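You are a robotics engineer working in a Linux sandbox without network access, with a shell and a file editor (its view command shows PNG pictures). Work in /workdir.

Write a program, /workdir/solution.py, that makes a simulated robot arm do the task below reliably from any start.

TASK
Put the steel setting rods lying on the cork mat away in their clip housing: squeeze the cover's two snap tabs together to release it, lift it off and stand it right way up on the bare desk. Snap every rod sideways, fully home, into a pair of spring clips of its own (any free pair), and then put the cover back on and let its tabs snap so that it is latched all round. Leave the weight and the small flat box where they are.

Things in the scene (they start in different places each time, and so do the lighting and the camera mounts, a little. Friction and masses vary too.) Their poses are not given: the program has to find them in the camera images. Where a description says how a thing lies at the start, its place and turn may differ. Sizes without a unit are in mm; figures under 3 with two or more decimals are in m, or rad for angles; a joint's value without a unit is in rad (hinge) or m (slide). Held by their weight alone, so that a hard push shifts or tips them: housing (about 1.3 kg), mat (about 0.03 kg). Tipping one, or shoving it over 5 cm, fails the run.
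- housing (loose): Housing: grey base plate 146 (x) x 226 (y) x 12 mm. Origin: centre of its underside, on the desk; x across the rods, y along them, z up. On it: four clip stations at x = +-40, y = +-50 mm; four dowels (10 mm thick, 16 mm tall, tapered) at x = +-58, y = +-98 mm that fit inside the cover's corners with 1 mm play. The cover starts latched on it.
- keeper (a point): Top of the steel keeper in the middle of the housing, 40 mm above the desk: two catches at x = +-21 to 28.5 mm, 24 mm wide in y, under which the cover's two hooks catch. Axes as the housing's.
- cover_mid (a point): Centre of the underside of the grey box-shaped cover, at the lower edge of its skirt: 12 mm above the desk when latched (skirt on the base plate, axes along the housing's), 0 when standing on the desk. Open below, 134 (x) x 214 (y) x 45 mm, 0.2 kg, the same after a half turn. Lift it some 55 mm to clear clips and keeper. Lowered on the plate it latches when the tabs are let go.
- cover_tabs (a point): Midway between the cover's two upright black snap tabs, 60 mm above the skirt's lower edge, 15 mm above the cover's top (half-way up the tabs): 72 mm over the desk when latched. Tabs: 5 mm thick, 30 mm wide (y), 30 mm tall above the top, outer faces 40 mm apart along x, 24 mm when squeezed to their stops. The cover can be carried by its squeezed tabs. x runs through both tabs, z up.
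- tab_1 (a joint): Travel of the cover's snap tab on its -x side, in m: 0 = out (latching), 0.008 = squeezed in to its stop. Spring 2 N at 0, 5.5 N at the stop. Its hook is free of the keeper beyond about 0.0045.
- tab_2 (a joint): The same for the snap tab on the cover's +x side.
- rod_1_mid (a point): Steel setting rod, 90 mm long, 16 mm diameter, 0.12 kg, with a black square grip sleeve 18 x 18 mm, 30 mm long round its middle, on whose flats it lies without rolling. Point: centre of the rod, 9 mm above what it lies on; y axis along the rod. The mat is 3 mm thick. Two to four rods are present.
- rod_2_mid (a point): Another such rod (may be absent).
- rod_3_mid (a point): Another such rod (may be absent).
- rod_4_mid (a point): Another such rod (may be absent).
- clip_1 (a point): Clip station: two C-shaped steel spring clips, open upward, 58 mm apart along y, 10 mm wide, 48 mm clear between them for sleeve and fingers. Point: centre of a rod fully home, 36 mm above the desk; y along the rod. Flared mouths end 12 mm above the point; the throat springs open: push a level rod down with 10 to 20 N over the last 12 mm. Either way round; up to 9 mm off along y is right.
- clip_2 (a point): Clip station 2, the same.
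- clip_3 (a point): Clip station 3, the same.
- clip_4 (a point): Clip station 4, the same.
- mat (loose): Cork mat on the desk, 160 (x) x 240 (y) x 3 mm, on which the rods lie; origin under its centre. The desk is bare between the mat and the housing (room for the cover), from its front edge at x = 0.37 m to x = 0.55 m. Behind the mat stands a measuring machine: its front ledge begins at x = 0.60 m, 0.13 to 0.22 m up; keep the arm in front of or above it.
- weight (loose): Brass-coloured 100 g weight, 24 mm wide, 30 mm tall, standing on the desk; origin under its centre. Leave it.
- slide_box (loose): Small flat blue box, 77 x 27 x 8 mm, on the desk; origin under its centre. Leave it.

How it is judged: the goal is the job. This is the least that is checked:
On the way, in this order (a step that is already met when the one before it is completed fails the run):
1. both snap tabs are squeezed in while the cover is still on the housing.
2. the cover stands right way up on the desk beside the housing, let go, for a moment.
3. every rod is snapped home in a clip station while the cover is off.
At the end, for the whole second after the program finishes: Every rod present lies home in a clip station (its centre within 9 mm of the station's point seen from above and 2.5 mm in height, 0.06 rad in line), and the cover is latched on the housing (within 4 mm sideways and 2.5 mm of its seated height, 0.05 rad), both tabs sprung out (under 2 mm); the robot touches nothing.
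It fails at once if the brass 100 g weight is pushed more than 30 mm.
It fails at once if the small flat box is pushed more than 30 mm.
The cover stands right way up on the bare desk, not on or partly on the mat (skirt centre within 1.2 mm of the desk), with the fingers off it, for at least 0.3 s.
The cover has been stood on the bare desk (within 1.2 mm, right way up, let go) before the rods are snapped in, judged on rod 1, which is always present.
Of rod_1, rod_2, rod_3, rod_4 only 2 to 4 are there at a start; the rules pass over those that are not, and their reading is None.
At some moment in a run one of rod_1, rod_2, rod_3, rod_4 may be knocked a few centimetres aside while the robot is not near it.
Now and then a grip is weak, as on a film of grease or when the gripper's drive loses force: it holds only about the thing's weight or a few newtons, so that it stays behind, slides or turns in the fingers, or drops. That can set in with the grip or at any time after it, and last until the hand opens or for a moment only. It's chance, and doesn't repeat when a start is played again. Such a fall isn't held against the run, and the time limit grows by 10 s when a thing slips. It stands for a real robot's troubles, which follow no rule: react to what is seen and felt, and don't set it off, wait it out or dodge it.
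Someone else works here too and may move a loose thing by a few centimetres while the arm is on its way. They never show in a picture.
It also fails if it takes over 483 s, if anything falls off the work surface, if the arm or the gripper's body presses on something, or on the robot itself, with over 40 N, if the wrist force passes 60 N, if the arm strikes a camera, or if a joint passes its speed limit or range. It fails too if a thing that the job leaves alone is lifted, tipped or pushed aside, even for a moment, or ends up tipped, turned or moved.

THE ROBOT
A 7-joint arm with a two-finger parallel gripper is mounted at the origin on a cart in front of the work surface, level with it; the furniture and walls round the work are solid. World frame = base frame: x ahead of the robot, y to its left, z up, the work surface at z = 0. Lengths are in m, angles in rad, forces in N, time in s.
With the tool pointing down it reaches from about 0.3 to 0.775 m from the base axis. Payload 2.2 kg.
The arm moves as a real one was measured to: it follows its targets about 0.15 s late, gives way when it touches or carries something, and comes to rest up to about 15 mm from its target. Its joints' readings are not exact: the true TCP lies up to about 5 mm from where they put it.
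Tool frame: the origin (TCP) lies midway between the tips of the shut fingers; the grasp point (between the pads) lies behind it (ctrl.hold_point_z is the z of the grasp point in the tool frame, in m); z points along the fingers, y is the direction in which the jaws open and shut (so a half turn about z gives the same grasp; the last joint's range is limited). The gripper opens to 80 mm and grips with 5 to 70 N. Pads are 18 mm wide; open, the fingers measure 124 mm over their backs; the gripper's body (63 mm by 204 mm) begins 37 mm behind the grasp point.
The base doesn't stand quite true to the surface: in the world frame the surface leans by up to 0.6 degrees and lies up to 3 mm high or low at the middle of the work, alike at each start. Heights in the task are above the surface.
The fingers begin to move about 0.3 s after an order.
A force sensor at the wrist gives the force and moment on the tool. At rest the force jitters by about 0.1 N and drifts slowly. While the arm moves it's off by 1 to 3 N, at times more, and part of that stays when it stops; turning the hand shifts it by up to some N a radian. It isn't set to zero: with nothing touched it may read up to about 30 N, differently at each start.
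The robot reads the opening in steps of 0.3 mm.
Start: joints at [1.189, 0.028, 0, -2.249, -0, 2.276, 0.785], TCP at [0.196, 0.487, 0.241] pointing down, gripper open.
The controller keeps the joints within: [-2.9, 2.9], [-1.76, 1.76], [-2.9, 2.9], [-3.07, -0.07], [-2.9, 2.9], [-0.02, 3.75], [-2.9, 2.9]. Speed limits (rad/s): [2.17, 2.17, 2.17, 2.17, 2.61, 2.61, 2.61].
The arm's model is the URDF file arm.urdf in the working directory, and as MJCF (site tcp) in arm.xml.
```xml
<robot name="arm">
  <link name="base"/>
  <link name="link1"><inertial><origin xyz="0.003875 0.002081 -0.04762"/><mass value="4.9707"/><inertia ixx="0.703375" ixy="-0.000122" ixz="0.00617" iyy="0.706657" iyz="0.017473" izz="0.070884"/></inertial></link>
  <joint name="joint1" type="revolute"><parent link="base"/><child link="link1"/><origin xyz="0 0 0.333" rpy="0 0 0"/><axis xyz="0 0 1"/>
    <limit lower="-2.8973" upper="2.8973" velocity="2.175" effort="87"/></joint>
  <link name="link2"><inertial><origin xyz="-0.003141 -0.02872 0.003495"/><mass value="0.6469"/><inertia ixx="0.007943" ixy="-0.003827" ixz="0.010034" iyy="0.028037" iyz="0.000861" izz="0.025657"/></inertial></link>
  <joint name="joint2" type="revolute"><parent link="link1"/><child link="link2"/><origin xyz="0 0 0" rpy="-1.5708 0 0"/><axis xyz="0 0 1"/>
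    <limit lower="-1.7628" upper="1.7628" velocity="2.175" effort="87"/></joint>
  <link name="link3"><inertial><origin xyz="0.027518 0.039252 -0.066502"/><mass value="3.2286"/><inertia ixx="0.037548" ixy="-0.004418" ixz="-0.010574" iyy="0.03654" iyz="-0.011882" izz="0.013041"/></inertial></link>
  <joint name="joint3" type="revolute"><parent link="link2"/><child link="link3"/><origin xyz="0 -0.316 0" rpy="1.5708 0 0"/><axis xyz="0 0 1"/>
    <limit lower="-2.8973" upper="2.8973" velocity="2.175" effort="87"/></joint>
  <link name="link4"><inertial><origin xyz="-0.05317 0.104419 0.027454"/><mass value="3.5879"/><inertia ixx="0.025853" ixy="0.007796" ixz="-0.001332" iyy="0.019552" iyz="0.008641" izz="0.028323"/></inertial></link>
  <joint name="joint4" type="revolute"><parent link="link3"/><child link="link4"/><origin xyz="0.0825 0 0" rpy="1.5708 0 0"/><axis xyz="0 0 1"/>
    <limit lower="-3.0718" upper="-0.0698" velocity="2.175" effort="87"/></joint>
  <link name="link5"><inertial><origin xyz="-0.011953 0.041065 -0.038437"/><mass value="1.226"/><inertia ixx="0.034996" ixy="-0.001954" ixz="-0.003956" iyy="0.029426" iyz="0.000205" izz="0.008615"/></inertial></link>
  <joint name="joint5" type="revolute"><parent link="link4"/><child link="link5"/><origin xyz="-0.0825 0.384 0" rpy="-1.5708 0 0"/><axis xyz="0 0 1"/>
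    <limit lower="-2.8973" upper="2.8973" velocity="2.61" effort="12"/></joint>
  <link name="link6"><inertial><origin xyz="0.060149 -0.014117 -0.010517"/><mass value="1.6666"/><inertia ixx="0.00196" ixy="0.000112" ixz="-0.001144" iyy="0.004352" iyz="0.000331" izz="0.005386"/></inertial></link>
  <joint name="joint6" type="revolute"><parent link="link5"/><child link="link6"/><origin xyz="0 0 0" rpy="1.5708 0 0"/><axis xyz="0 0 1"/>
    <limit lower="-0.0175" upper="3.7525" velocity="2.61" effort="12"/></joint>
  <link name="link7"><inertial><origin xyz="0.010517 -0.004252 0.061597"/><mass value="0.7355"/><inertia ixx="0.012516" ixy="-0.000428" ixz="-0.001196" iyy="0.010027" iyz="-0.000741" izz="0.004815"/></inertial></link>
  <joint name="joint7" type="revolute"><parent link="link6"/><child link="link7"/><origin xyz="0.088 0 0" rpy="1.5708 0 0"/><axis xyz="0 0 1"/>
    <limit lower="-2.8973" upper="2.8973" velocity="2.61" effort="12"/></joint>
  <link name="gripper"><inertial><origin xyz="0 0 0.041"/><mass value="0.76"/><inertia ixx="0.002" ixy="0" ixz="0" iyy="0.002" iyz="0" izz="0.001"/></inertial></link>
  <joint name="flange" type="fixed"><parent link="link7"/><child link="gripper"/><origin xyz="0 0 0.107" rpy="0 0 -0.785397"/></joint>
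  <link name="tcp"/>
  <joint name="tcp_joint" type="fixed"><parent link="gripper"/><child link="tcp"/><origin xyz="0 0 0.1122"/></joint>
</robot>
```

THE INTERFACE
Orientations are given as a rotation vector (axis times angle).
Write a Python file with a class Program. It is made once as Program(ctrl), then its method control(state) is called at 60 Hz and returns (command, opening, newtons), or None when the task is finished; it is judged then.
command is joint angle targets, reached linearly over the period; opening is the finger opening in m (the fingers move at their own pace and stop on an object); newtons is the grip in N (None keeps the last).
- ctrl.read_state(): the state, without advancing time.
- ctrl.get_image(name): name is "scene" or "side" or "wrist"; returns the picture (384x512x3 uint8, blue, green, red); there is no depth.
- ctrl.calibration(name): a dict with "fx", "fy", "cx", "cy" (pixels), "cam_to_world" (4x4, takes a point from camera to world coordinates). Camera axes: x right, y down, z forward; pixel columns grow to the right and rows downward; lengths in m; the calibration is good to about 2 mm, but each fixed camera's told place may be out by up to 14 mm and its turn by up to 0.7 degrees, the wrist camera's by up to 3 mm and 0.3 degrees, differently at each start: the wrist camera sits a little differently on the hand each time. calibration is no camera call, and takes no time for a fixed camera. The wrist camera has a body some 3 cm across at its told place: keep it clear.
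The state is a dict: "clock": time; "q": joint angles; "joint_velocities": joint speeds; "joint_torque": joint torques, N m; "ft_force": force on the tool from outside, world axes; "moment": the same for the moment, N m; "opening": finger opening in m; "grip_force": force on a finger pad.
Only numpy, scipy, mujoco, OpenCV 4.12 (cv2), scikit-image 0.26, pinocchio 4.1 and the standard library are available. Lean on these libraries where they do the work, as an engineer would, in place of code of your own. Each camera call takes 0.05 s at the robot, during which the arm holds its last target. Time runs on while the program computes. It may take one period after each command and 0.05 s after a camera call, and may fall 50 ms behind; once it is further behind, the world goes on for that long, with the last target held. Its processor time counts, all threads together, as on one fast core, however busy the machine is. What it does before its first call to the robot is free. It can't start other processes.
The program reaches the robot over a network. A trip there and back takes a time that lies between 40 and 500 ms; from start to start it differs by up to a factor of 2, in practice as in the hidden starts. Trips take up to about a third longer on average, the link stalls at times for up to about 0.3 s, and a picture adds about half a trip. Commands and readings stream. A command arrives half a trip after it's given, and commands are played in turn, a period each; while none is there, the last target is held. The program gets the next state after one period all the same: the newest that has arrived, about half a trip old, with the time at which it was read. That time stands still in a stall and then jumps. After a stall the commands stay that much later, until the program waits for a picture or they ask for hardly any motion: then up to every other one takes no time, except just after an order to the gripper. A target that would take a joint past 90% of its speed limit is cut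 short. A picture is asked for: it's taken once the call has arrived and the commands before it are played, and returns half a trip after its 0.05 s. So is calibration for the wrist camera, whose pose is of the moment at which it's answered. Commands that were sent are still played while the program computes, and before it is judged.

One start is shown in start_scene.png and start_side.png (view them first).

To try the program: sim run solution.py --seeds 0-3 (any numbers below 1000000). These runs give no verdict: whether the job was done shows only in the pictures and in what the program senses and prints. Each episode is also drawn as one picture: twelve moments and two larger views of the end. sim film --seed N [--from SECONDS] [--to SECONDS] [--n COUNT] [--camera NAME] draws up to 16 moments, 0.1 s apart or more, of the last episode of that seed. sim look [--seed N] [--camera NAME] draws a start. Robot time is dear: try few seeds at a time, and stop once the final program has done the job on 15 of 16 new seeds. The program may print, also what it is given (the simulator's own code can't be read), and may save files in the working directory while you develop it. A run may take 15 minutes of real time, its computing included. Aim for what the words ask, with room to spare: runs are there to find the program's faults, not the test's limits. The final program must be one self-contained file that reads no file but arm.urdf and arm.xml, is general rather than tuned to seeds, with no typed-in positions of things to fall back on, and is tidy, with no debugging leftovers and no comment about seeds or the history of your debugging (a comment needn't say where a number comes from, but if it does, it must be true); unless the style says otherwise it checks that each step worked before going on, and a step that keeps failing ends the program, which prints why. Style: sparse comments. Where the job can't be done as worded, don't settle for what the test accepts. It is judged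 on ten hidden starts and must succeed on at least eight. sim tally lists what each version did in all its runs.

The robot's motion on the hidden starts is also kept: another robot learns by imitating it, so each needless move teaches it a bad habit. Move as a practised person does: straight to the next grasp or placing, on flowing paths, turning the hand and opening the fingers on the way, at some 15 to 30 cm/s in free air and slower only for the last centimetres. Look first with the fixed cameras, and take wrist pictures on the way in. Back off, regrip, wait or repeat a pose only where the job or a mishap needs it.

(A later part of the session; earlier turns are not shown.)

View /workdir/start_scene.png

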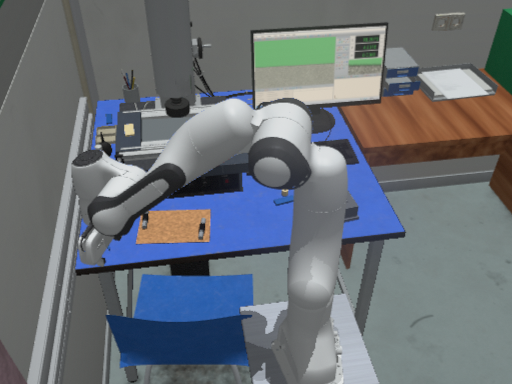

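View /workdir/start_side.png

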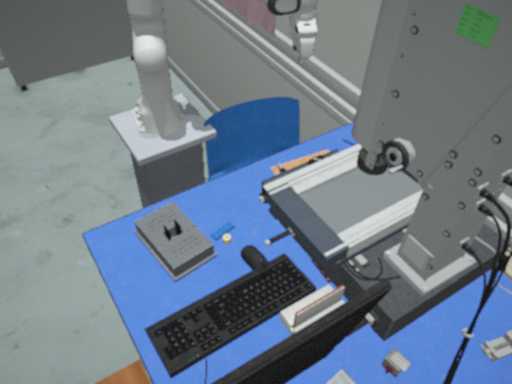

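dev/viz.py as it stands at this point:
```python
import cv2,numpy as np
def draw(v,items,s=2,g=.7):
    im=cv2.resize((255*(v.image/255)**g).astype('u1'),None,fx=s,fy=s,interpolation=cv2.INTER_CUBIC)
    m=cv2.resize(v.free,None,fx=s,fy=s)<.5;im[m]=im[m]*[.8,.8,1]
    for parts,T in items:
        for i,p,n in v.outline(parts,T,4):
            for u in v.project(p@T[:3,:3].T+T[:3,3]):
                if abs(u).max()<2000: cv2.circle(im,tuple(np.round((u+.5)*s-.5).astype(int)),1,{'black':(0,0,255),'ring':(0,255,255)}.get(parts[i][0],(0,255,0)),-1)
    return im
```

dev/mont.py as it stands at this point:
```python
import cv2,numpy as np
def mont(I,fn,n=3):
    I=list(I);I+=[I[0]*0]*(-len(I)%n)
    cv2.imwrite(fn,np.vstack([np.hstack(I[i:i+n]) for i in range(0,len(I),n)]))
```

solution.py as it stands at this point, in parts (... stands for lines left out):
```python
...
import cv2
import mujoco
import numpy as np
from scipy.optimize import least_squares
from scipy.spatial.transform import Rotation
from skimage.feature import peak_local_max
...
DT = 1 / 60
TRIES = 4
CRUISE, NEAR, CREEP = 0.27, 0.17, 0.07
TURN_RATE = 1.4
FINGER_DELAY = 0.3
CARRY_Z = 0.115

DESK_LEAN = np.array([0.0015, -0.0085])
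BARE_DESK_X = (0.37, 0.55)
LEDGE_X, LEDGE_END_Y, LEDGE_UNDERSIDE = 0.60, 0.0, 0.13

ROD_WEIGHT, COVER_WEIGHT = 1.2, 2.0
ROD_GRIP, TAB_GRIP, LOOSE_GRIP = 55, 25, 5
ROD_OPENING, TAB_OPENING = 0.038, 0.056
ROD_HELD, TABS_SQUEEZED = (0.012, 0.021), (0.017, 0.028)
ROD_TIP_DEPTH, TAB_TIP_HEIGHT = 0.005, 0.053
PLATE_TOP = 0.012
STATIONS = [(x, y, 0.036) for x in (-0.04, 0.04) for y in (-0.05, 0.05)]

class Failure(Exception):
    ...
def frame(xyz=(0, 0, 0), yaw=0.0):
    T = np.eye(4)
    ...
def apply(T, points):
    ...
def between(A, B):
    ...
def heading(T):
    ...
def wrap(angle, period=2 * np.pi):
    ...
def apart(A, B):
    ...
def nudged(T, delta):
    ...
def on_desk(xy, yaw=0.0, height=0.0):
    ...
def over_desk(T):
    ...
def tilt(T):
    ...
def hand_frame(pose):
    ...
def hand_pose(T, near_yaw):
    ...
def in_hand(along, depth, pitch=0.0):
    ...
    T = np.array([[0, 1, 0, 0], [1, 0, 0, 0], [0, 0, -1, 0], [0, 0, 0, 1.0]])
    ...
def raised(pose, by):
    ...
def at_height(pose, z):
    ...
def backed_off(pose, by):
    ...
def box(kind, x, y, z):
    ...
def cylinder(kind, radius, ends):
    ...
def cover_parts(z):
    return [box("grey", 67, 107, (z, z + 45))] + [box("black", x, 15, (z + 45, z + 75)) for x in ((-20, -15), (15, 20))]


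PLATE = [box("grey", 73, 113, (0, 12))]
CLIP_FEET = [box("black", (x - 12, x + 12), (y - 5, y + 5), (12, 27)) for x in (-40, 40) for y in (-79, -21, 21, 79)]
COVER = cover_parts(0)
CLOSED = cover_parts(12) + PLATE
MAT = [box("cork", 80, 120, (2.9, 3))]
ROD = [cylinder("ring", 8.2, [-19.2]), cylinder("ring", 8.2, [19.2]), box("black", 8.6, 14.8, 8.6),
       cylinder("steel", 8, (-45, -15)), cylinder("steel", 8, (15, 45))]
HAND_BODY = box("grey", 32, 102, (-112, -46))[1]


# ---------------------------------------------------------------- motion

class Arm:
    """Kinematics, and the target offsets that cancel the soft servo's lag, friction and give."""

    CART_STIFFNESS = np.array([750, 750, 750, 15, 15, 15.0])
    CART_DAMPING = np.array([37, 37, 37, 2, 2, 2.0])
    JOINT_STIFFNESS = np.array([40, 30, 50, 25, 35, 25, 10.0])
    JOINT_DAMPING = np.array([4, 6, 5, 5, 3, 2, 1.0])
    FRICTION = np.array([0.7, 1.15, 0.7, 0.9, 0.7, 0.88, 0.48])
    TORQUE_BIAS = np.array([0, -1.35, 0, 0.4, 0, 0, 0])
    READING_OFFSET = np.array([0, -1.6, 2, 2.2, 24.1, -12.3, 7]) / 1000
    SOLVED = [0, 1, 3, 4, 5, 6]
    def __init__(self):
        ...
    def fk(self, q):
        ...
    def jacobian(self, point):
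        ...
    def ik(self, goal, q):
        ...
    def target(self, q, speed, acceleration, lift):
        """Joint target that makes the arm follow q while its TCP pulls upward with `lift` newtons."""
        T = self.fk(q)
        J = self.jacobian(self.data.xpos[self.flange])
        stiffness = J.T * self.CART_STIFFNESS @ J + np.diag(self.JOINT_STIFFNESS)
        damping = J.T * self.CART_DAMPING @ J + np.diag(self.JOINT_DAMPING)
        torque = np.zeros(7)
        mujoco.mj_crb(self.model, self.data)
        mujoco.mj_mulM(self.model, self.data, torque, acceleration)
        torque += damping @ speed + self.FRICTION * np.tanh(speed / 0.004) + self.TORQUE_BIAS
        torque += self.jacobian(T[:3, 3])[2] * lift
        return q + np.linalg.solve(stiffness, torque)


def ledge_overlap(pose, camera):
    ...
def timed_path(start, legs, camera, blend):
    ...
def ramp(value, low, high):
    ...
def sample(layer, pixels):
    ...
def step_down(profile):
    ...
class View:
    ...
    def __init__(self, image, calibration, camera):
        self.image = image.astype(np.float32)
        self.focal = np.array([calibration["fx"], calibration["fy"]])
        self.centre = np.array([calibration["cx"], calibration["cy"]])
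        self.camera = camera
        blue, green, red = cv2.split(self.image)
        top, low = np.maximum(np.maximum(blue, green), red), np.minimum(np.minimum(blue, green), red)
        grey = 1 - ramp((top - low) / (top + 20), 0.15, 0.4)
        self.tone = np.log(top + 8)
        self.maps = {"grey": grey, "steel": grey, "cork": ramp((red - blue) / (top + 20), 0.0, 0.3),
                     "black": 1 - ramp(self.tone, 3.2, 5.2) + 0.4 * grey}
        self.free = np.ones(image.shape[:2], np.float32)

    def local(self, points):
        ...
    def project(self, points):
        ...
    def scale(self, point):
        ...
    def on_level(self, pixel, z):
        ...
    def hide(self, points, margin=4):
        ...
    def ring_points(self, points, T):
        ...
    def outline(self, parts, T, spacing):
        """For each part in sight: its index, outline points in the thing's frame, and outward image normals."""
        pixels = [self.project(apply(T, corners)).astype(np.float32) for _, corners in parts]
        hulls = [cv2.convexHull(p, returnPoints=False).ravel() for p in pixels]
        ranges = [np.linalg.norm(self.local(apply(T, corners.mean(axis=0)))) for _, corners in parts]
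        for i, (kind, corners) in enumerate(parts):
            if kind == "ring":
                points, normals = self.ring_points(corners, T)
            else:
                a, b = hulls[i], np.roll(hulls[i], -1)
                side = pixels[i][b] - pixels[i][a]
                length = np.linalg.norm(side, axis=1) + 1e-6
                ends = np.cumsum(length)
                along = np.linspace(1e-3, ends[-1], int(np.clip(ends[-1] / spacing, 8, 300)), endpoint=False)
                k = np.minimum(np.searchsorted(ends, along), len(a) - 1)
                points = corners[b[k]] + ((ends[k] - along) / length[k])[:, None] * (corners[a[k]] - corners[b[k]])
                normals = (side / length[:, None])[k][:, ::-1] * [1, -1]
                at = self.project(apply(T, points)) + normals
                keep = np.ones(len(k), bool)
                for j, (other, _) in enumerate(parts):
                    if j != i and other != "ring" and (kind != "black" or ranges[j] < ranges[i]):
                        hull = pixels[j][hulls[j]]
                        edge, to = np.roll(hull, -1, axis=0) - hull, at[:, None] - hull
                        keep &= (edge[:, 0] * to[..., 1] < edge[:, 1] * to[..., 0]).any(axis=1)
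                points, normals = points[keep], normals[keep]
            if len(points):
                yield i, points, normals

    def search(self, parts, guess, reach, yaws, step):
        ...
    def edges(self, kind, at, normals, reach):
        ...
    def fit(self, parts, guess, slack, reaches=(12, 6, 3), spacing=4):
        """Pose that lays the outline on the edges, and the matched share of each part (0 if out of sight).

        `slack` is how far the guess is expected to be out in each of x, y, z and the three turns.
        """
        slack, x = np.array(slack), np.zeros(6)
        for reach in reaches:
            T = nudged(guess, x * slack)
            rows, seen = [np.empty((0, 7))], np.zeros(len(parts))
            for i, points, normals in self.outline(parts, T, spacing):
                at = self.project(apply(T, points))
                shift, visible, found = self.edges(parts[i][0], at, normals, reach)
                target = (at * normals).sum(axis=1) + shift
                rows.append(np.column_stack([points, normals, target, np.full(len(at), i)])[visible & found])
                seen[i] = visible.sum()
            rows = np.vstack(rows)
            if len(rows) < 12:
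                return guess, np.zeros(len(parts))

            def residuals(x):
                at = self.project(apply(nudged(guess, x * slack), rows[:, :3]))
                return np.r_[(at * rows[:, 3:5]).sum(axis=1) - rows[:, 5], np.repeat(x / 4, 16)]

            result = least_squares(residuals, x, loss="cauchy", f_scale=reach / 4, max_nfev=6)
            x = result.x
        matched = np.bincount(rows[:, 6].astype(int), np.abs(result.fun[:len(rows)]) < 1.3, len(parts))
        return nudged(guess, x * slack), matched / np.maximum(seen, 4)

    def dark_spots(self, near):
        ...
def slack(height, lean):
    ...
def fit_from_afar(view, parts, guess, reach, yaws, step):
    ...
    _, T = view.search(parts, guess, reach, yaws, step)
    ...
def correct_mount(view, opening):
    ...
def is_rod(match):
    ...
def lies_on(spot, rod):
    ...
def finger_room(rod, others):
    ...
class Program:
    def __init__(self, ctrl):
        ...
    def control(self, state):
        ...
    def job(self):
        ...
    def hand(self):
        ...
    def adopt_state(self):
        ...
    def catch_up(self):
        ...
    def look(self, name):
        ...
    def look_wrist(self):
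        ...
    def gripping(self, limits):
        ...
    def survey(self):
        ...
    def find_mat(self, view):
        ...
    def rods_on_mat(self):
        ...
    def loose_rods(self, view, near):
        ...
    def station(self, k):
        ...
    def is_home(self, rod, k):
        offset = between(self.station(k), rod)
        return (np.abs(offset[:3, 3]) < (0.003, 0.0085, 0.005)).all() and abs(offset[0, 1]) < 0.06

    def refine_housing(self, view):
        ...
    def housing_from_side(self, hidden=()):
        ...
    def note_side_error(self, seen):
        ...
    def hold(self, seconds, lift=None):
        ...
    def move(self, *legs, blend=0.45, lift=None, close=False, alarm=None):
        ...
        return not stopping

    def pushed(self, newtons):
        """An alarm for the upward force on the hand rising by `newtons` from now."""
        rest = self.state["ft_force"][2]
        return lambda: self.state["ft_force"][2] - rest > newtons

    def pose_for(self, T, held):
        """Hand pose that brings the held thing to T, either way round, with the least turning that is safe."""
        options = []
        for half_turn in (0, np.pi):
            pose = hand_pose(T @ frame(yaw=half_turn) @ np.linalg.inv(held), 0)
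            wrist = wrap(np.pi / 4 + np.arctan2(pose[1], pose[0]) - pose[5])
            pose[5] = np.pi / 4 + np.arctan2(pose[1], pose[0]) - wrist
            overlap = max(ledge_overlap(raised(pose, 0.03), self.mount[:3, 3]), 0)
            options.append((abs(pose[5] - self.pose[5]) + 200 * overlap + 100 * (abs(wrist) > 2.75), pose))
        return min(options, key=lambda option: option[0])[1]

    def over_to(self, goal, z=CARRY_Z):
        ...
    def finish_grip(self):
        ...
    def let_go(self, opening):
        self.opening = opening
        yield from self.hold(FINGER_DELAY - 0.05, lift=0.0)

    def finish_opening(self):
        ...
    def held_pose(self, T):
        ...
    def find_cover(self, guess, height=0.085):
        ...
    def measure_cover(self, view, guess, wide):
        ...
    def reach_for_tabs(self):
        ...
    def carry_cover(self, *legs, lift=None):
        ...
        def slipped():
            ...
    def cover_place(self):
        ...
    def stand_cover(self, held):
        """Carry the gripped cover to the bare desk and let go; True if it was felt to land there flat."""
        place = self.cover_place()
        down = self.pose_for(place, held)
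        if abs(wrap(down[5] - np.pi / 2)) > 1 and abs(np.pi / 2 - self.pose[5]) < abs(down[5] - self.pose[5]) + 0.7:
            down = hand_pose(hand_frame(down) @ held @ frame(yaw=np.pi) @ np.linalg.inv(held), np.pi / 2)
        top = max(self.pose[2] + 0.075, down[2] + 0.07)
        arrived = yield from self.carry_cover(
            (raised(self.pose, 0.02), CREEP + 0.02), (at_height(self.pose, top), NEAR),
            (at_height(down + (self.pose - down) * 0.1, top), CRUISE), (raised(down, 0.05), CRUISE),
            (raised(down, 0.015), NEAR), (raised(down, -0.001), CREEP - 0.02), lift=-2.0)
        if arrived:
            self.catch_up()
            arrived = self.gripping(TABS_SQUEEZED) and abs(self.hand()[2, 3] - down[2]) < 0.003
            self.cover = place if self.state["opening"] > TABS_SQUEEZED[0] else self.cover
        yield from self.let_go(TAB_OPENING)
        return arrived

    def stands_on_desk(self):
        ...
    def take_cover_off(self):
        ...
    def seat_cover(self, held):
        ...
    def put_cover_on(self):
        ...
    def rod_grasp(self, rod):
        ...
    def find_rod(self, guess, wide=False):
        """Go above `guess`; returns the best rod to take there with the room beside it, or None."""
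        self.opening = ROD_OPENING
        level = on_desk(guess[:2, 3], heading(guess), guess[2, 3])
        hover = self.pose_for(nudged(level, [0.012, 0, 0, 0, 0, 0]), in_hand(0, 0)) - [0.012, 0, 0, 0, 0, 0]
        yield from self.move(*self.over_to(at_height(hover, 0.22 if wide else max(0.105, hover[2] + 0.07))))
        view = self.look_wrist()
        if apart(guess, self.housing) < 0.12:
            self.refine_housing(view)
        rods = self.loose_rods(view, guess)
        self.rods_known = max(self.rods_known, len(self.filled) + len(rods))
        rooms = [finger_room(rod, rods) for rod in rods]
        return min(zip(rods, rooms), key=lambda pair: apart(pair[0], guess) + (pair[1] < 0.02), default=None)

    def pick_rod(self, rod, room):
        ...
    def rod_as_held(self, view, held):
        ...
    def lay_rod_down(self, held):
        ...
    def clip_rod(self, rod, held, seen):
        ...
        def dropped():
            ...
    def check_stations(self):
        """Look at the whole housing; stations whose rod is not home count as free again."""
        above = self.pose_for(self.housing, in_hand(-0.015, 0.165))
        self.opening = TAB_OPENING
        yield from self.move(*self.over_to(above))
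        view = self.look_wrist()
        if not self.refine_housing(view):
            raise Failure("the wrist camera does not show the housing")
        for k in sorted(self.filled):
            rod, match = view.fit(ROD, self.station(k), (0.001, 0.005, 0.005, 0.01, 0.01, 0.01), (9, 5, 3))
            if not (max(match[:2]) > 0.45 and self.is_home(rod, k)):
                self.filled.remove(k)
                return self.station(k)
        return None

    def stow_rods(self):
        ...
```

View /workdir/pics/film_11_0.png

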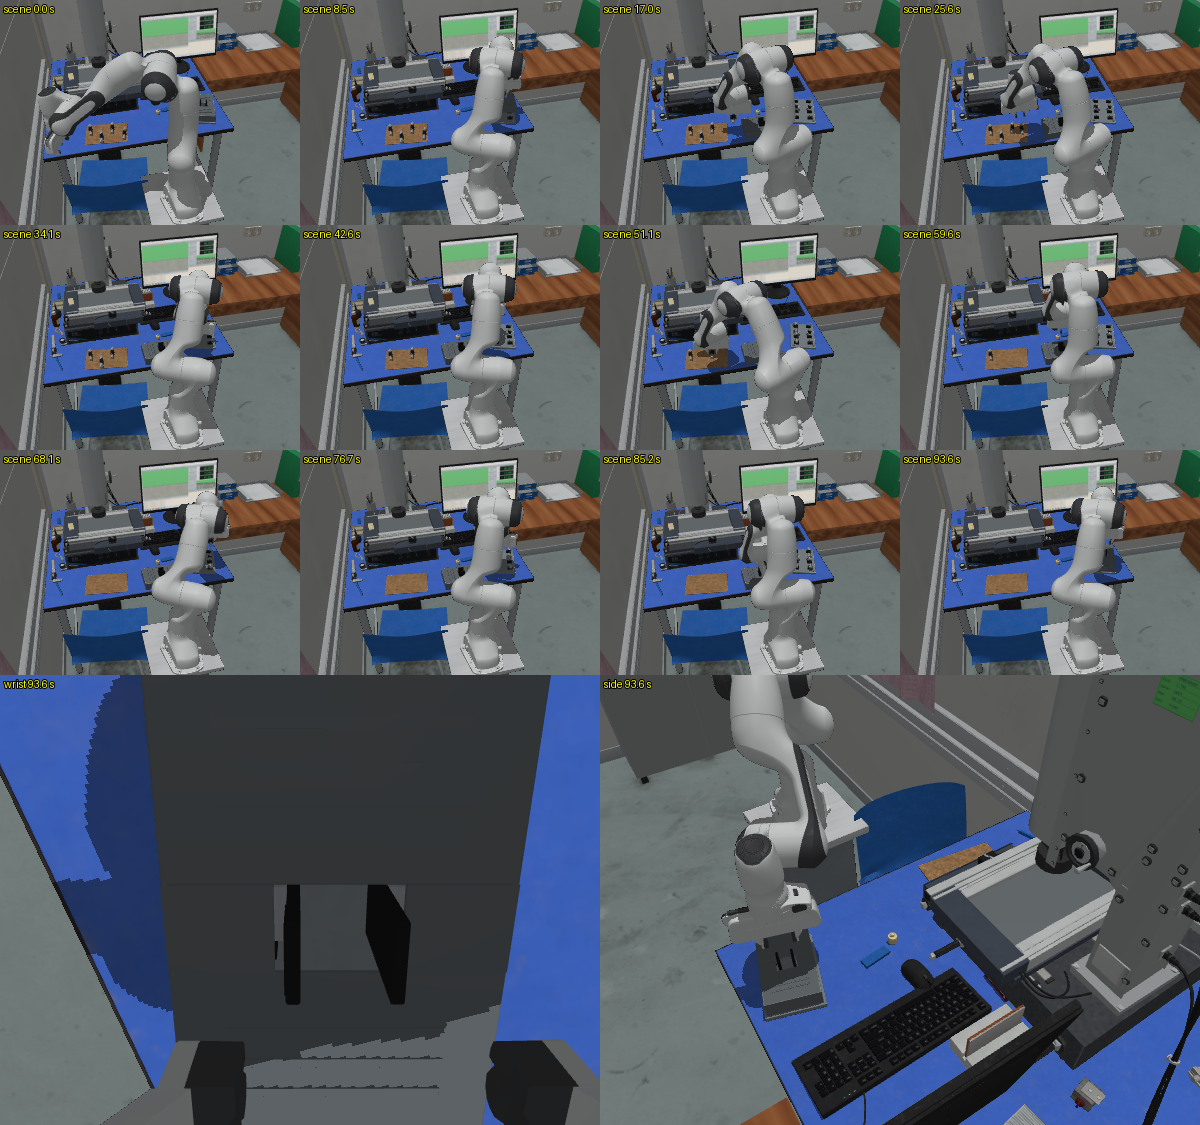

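```bash
cd /workdir; cat > dev/show.py <<'E'
import sys,pickle;sys.path.insert(0,'dev');sys.path.insert(0,'.')
import solution as S
from solution import *;from viz import *;from mont import *
def load(r): return pickle.load(open('/workdir/d/r_%s.pkl'%r,'rb'))
if __name__=='__main__':
  I=[];sc=float(sys.argv[1])
  for a in sys.argv[2:]:
    r,ks=a.split(':');D=load(r)
    for k in map(int,ks.split(',')):
        n,i,st=D['pics'][k];im=cv2.resize((255*(i/255)**.7).astype('u1'),None,fx=sc,fy=sc,interpolation=2)
        for kk,nm,g,T,m,cam,free in D['fits']:
            if kk==k and m.mean()>.25:
                v=View(i,D['cal'][n],cam);v.free=free.astype('f4');o=draw(v,[(getattr(S,nm),T)],sc);v.free[:]=1;b=draw(v,[],sc);ch=(o!=b).any(2)&((o==255).any(2)&(o==0).any(2));im[ch]=o[ch]
        cv2.putText(im,'%s %d t=%.1f'%(r,k,st['clock']),(3,14),0,.5,(255,255,255));I.append(im)
  mont(I,'/workdir/m1.png',2 if sc>1.4 else 3)
E
python3 dev/show.py 1.7 1845477:7,19,24,31 1866549:7,39; grep "ROD.*1.57[012] \[ *0" d/r_1866549.txt; grep "fit 41" d/r_1866549.txt
```

View /workdir/m1.png

```text
 18.41    fit 7 wrist ROD [-1.2  0.3 -4.2] [3.2 0.2] 1.572 [ 0 14 50  0 63]
 32.72    fit 11 wrist ROD [-0.7  0.1 -5.2] [-9.2  0.3] 1.571 [ 0 71 80  0 62]
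 44.42    fit 15 wrist ROD [-1.8  0.3 -5.9] [37.4  0.2] 1.571 [ 0 25 33  0 66]
 56.04    fit 19 wrist ROD [-0.7  0.2 -5.3] [5.2 0.3] 1.571 [ 0 25 75  0 66]
 67.63    fit 23 wrist ROD [-0.2  0.1 -4.4] [27.5  0.6] 1.572 [ 0 25 50  0 68]
 79.25    fit 27 wrist ROD [-0.3  0.1 -4.2] [30.7  0.5] 1.572 [ 0 25 50  0 68]
 90.87    fit 31 wrist ROD [-0.5  0.2 -4. ] [32.   0.6] 1.572 [ 0 12 50  0 68]
 97.65    fit 33 wrist ROD [473.  141.8  45.8] [ 1.8 -7.6] 1.572 [ 0  0  0 37  0]
102.42    fit 35 wrist ROD [-0.6  0.3 -4.9] [-7.6  0.3] 1.572 [ 0 57 60  0 66]
114.54    fit 39 wrist ROD [-2.1  0.2 -5.4] [-85.6   0.1] 1.571 [ 0 60 40  0 57]
118.78    fit 41 wrist PLATE [ 577.5 -236.9   -0.3] [-7.4 -1.9] 1.839 [97]
118.78    fit 41 wrist ROD [ 637.3 -262.4   35.7] [-5.1 -2.2] 1.845 [100 100  48  28  20]
118.78    fit 41 wrist ROD [ 614.4 -184.6   35.9] [-11.6   4.7] 1.868 [100 100  50  35  11]
118.78    fit 41 wrist ROD [ 518.2 -211.5   36.1] [-11.7   0.1] 1.837 [100 100  64  26  40]
```

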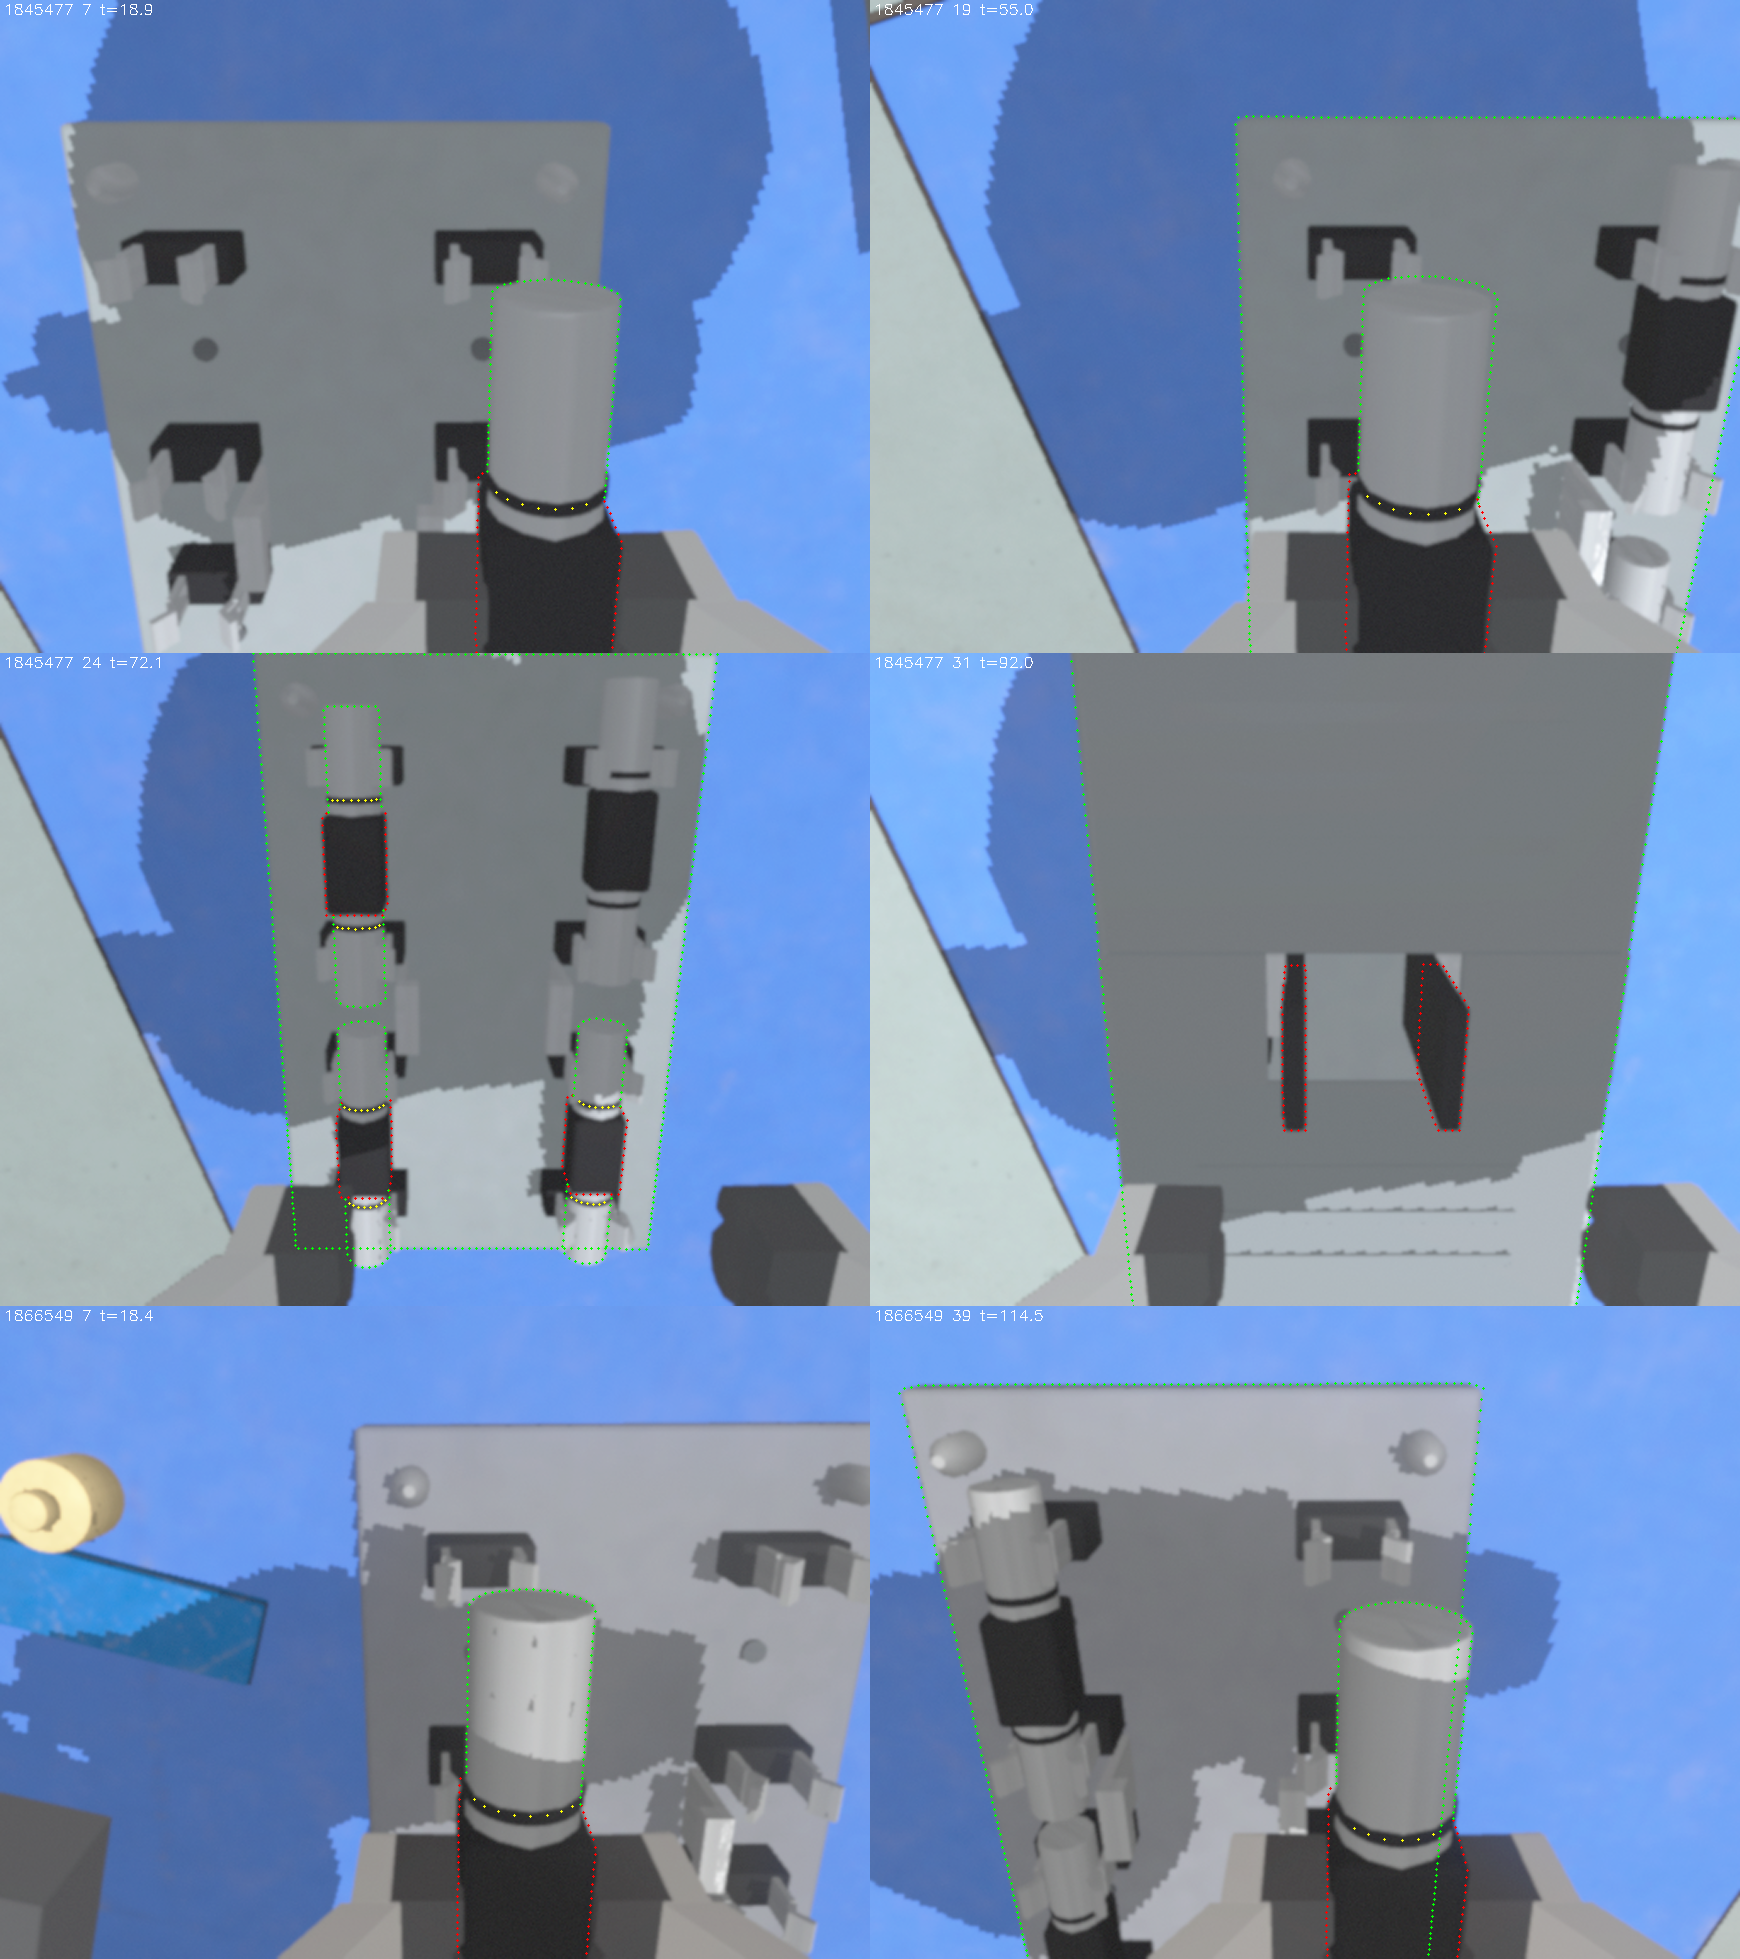

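```bash
cd /workdir; cat > dev/id3.py <<'E'
from show import *
from scipy.signal import savgol_filter
np.set_printoptions(precision=3,suppress=True,linewidth=170)
A=Arm();m,d=A.model,A.data;rows=[];b=[];JJ=[];S0=[]
for r in sys.argv[1:]:
    L=load(r)['log'];t=np.array([l[0]['clock'] for l in L]);q=np.array([l[0]['q'] for l in L]);v=np.array([l[0]['joint_velocities'] for l in L]);tau=np.array([l[0]['joint_torque'] for l in L])
    a=savgol_filter(v,9,2,deriv=1,delta=1/60,axis=0)
    for i in range(40,len(t)-5):
        st=L[i][0];d.qpos[:]=q[i];d.qvel[:]=0;mujoco.mj_forward(m,d);G=d.qfrc_bias.copy()
        if all(abs(L[i][2]-L[i-k][2]).max()<1e-6 for k in (5,10,15)) and abs(v[i]).max()<.005:
            J=A.jacobian(d.xpos[A.flange]);S0.append(tau[i]-G-(J.T*A.CART_STIFFNESS@J+np.diag(A.JOINT_STIFFNESS))@(L[i][2]-q[i]))
        if st['grip_force']>1 or abs(a[i]).max()>.6 or t[i+4]-t[i-4]>.2 or d.site_xpos[0][2]<.015: continue
        d.qvel[:]=v[i];d.qacc[:]=a[i];mujoco.mj_inverse(m,d);y=tau[i]-d.qfrc_inverse
        p=d.site_xpos[0];R=d.site_xmat[0].reshape(3,3);j0=A.jacobian(p)[2];jx=(A.jacobian(p+R[:,0]*.1)[2]-j0);jy=(A.jacobian(p+R[:,1]*.1)[2]-j0)
        for j in range(7):
            if .015<abs(v[i,j])<.3:
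                e=np.eye(7)[j];rows.append(np.r_[e*np.sign(v[i,j]),e,j0[j],jx[j],jy[j],e*np.sign(v[i,j])*abs(G[j])*(j in(1,3))/30]);b.append(y[j]);JJ.append(j)
rows=np.array(rows);b=np.array(b);JJ=np.array(JJ)
print('static',np.median(S0,0),np.std(S0,0))
for k in (14,17,24):
    x=np.linalg.lstsq(rows[:,:k],b,rcond=None)[0];print(x[:7],x[7:14],x[14:17],x[17:]);print([round(np.std((rows[:,:k]@x-b)[JJ==j]),3) for j in range(7) if (JJ==j).any()])
E
python3 dev/id3.py 1845477 1866549
```

```text
static [ 0.03   0.011  0.023 -0.14  -0.008 -0.073 -0.056] [0.12  0.607 0.084 0.341 0.012 0.089 0.006]
[ 0.698  1.166 -0.     0.848  0.772  0.893  0.501] [-0.074 -1.521  0.     0.459  0.091  0.127 -0.008] [] []
[np.float64(0.129), np.float64(0.366), np.float64(0.239), np.float64(0.086), np.float64(0.195), np.float64(0.013)]
[0.698 1.208 0.    0.876 0.786 0.943 0.5  ] [-0.074 -0.211 -0.    -0.443  0.118 -0.081 -0.007] [ 2.519 -2.263 -0.731] []
[np.float64(0.129), np.float64(0.252), np.float64(0.148), np.float64(0.023), np.float64(0.028), np.float64(0.012)]
[0.698 0.752 0.    0.98  0.787 0.94  0.5  ] [-0.074  0.037 -0.    -0.648  0.118 -0.129 -0.007] [ 3.098 -2.18  -0.832] [ 0.     0.448  0.    -0.175  0.     0.     0.   ]
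[np.float64(0.129), np.float64(0.237), np.float64(0.147), np.float64(0.021), np.float64(0.031), np.float64(0.012)]
```

```bash
cd /workdir; cat > dev/ed.py <<'E'
def edit(*pairs,fn='/workdir/solution.py'):
    s=open(fn).read()
    for a,b in zip(pairs[::2],pairs[1::2]):
        assert s.count(a)==1,(s.count(a),a);s=s.replace(a,b)
    open(fn,'w').write(s)
E
cd dev; python3 - <<'E'
from ed import edit
edit('''[0.7, 1.15, 0.7, 0.9, 0.7, 0.88, 0.48])
    TORQUE_BIAS = np.array([0, -1.35, 0, 0.4, 0, 0, 0])
''','''[0.7, 1.2, 0.7, 0.88, 0.79, 0.94, 0.5])
    TORQUE_BIAS = np.array([-0.1, -0.22, 0, -0.33, 0.12, -0.03, 0.04])
    UNCOMPENSATED_WEIGHT, ITS_PLACE = 2.5, (-0.09, -0.029, 0)
''',
'''self.jacobian(T[:3, 3])[2] * lift
''','''self.jacobian(T[:3, 3])[2] * lift + self.jacobian(apply(T, self.ITS_PLACE))[2] * self.UNCOMPENSATED_WEIGHT
''',
'''box("black", x, 15, (z + 45''','''box("tab", x, 15, (z + 45''',
'''        self.maps = {"grey": grey, "steel": grey, "cork": ramp((red - blue) / (top + 20), 0.0, 0.3),
                     "black": 1 - ramp(self.tone, 3.2, 5.2) + 0.4 * grey}
''','''        black = 0.4 * grey - self.tone / 2
        self.maps = {"grey": grey, "steel": grey, "black": black, "tab": black,
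                     "cork": ramp((red - blue) / (top + 20), 0.0, 0.3)}
''',
'''                keep = np.ones(len(k), bool)
''','''                # A tab goes on down through a window in the cover, so it has no lower edge.
                keep = (points[:, 2] > corners[:, 2].min() + 1e-4) | (kind != "tab")
''',
'''(kind != "black" or ranges[j] < ranges[i])''','''(kind not in ("black", "tab") or ranges[j] < ranges[i])''',
'''                shift, visible, found = self.edges(parts[i][0], at, normals, reach)
                target = (at * normals).sum(axis=1) + shift
''','''                stride = max(1.0, 0.0005 * self.scale(T[:3, 3])) if parts[i][0] == "ring" else 1.0
                shift, visible, found = self.edges(parts[i][0], at, stride * normals, round(reach / stride + 0.4))
                target = (at * normals).sum(axis=1) + stride * shift
''',
'''(0.003, 0.0085, 0.005)''','''(0.003, 0.007, 0.005)''',
'''            rod, match = view.fit(ROD, self.station(k), (0.001, 0.005, 0.005, 0.01, 0.01, 0.01), (9, 5, 3))
''','''            fits = [view.fit(ROD, self.station(k) @ frame((0, along, 0)), (0.002, 0.002, 0.004, 0.01, 0.01, 0.01), (6, 3))
                    for along in (-0.007, 0, 0.007)]
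            rod, match = max(fits, key=lambda fit: fit[1][:3].sum())
''',
'''    def pose_for(self, T, held):
        """Hand pose that brings the held thing to T, either way round, with the least turning that is safe."""
        options = []
''','''    def pose_for(self, T, held, near_yaw=None, doubt=0.0):
        """Hand pose that brings the held thing to T, whichever safe way round is nearer the present or given yaw."""
        near_yaw = self.pose[5] if near_yaw is None else near_yaw
        options = []
''',
'''self.mount[:3, 3]), 0)
            options.append((abs(pose[5] - self.pose[5])''','''self.mount[:3, 3]) + doubt, 0)
            options.append((abs(pose[5] - near_yaw)''',
'''        down = self.pose_for(place, held)
        if abs(wrap(down[5] - np.pi / 2)) > 1 and abs(np.pi / 2 - self.pose[5]) < abs(down[5] - self.pose[5]) + 0.7:
            down = hand_pose(hand_frame(down) @ held @ frame(yaw=np.pi) @ np.linalg.inv(held), np.pi / 2)
''','''        down = self.pose_for(place, held, near_yaw=np.pi / 2)
''',
'''self.pose_for(nudged(level, [0.012, 0, 0, 0, 0, 0]), in_hand(0, 0)) - [0.012, 0, 0, 0, 0, 0]''','''self.pose_for(level, in_hand(0, 0), doubt=0.015)''',
'''LOOSE_GRIP = 55, 25, 5''','''LOOSE_GRIP = 55, 25, 12''',
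'''        self.opening = opening
''','''        self.opening, self.grip = opening, max(self.grip, TAB_GRIP)
''')
E
cd ..; sim run dev/run.py --seeds 2-7
```

```text
seed 2: ran (116.47 s, 3.27 s of it while the program computed)
  peaks (forces smoothed over 0.04 s; joint_speed as a share of its limit): {'wrist_N': 20.69, 'joint_speed': 0.7}; upsets: ['rod_4 knocked at 60.8 s']
  printed:
    /workdir/d/r_9674222
    Stopped: a rod is missing and cannot be found
seed 3: ran (73.82 s, 1.96 s of it while the program computed)
  peaks (forces smoothed over 0.04 s; joint_speed as a share of its limit): {'wrist_N': 17.57, 'joint_speed': 0.75}; upsets: ['rod_4 knocked at 39.9 s']
  printed:
    /workdir/d/r_9703905
    Done: 4 rods clipped in, cover latched.
seed 4: ran (65.87 s, 1.07 s of it while the program computed)
  peaks (forces smoothed over 0.04 s; joint_speed as a share of its limit): {'wrist_N': 19.36, 'joint_speed': 0.66}
  printed:
    /workdir/d/r_9820003
    Done: 3 rods clipped in, cover latched.
seed 5: ran (53.58 s, 1.0 s of it while the program computed)
  peaks (forces smoothed over 0.04 s; joint_speed as a share of its limit): {'wrist_N': 17.16, 'joint_speed': 0.69}
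  printed:
    /workdir/d/r_9686900
    Done: 2 rods clipped in, cover latched.
seed 6: ran (59.19 s, 1.33 s of it while the program computed)
  peaks (forces smoothed over 0.04 s; joint_speed as a share of its limit): {'wrist_N': 19.69, 'joint_speed': 0.72}; upsets: ['rod_1 knocked at 23.1 s']
  printed:
    /workdir/d/r_4032253
    Done: 3 rods clipped in, cover latched.
seed 7: ran (75.89 s, 2.21 s of it while the program computed)
  peaks (forces smoothed over 0.04 s; joint_speed as a share of its limit): {'wrist_N': 19.43, 'joint_speed': 0.7}; upsets: ['rod_3 knocked at 38.3 s']
  printed:
    /workdir/d/r_6776623
    Done: 3 rods clipped in, cover latched.
seed 2 drawn, picture: /workdir/pics/film_17_2.png
seed 3 drawn, picture: /workdir/pics/film_17_3.png
seed 4 drawn, picture: /workdir/pics/film_17_4.png
seed 5 drawn, picture: /workdir/pics/film_17_5.png
seed 6 drawn, picture: /workdir/pics/film_17_6.png
seed 7 drawn, picture: /workdir/pics/film_17_7.png
6 run
```

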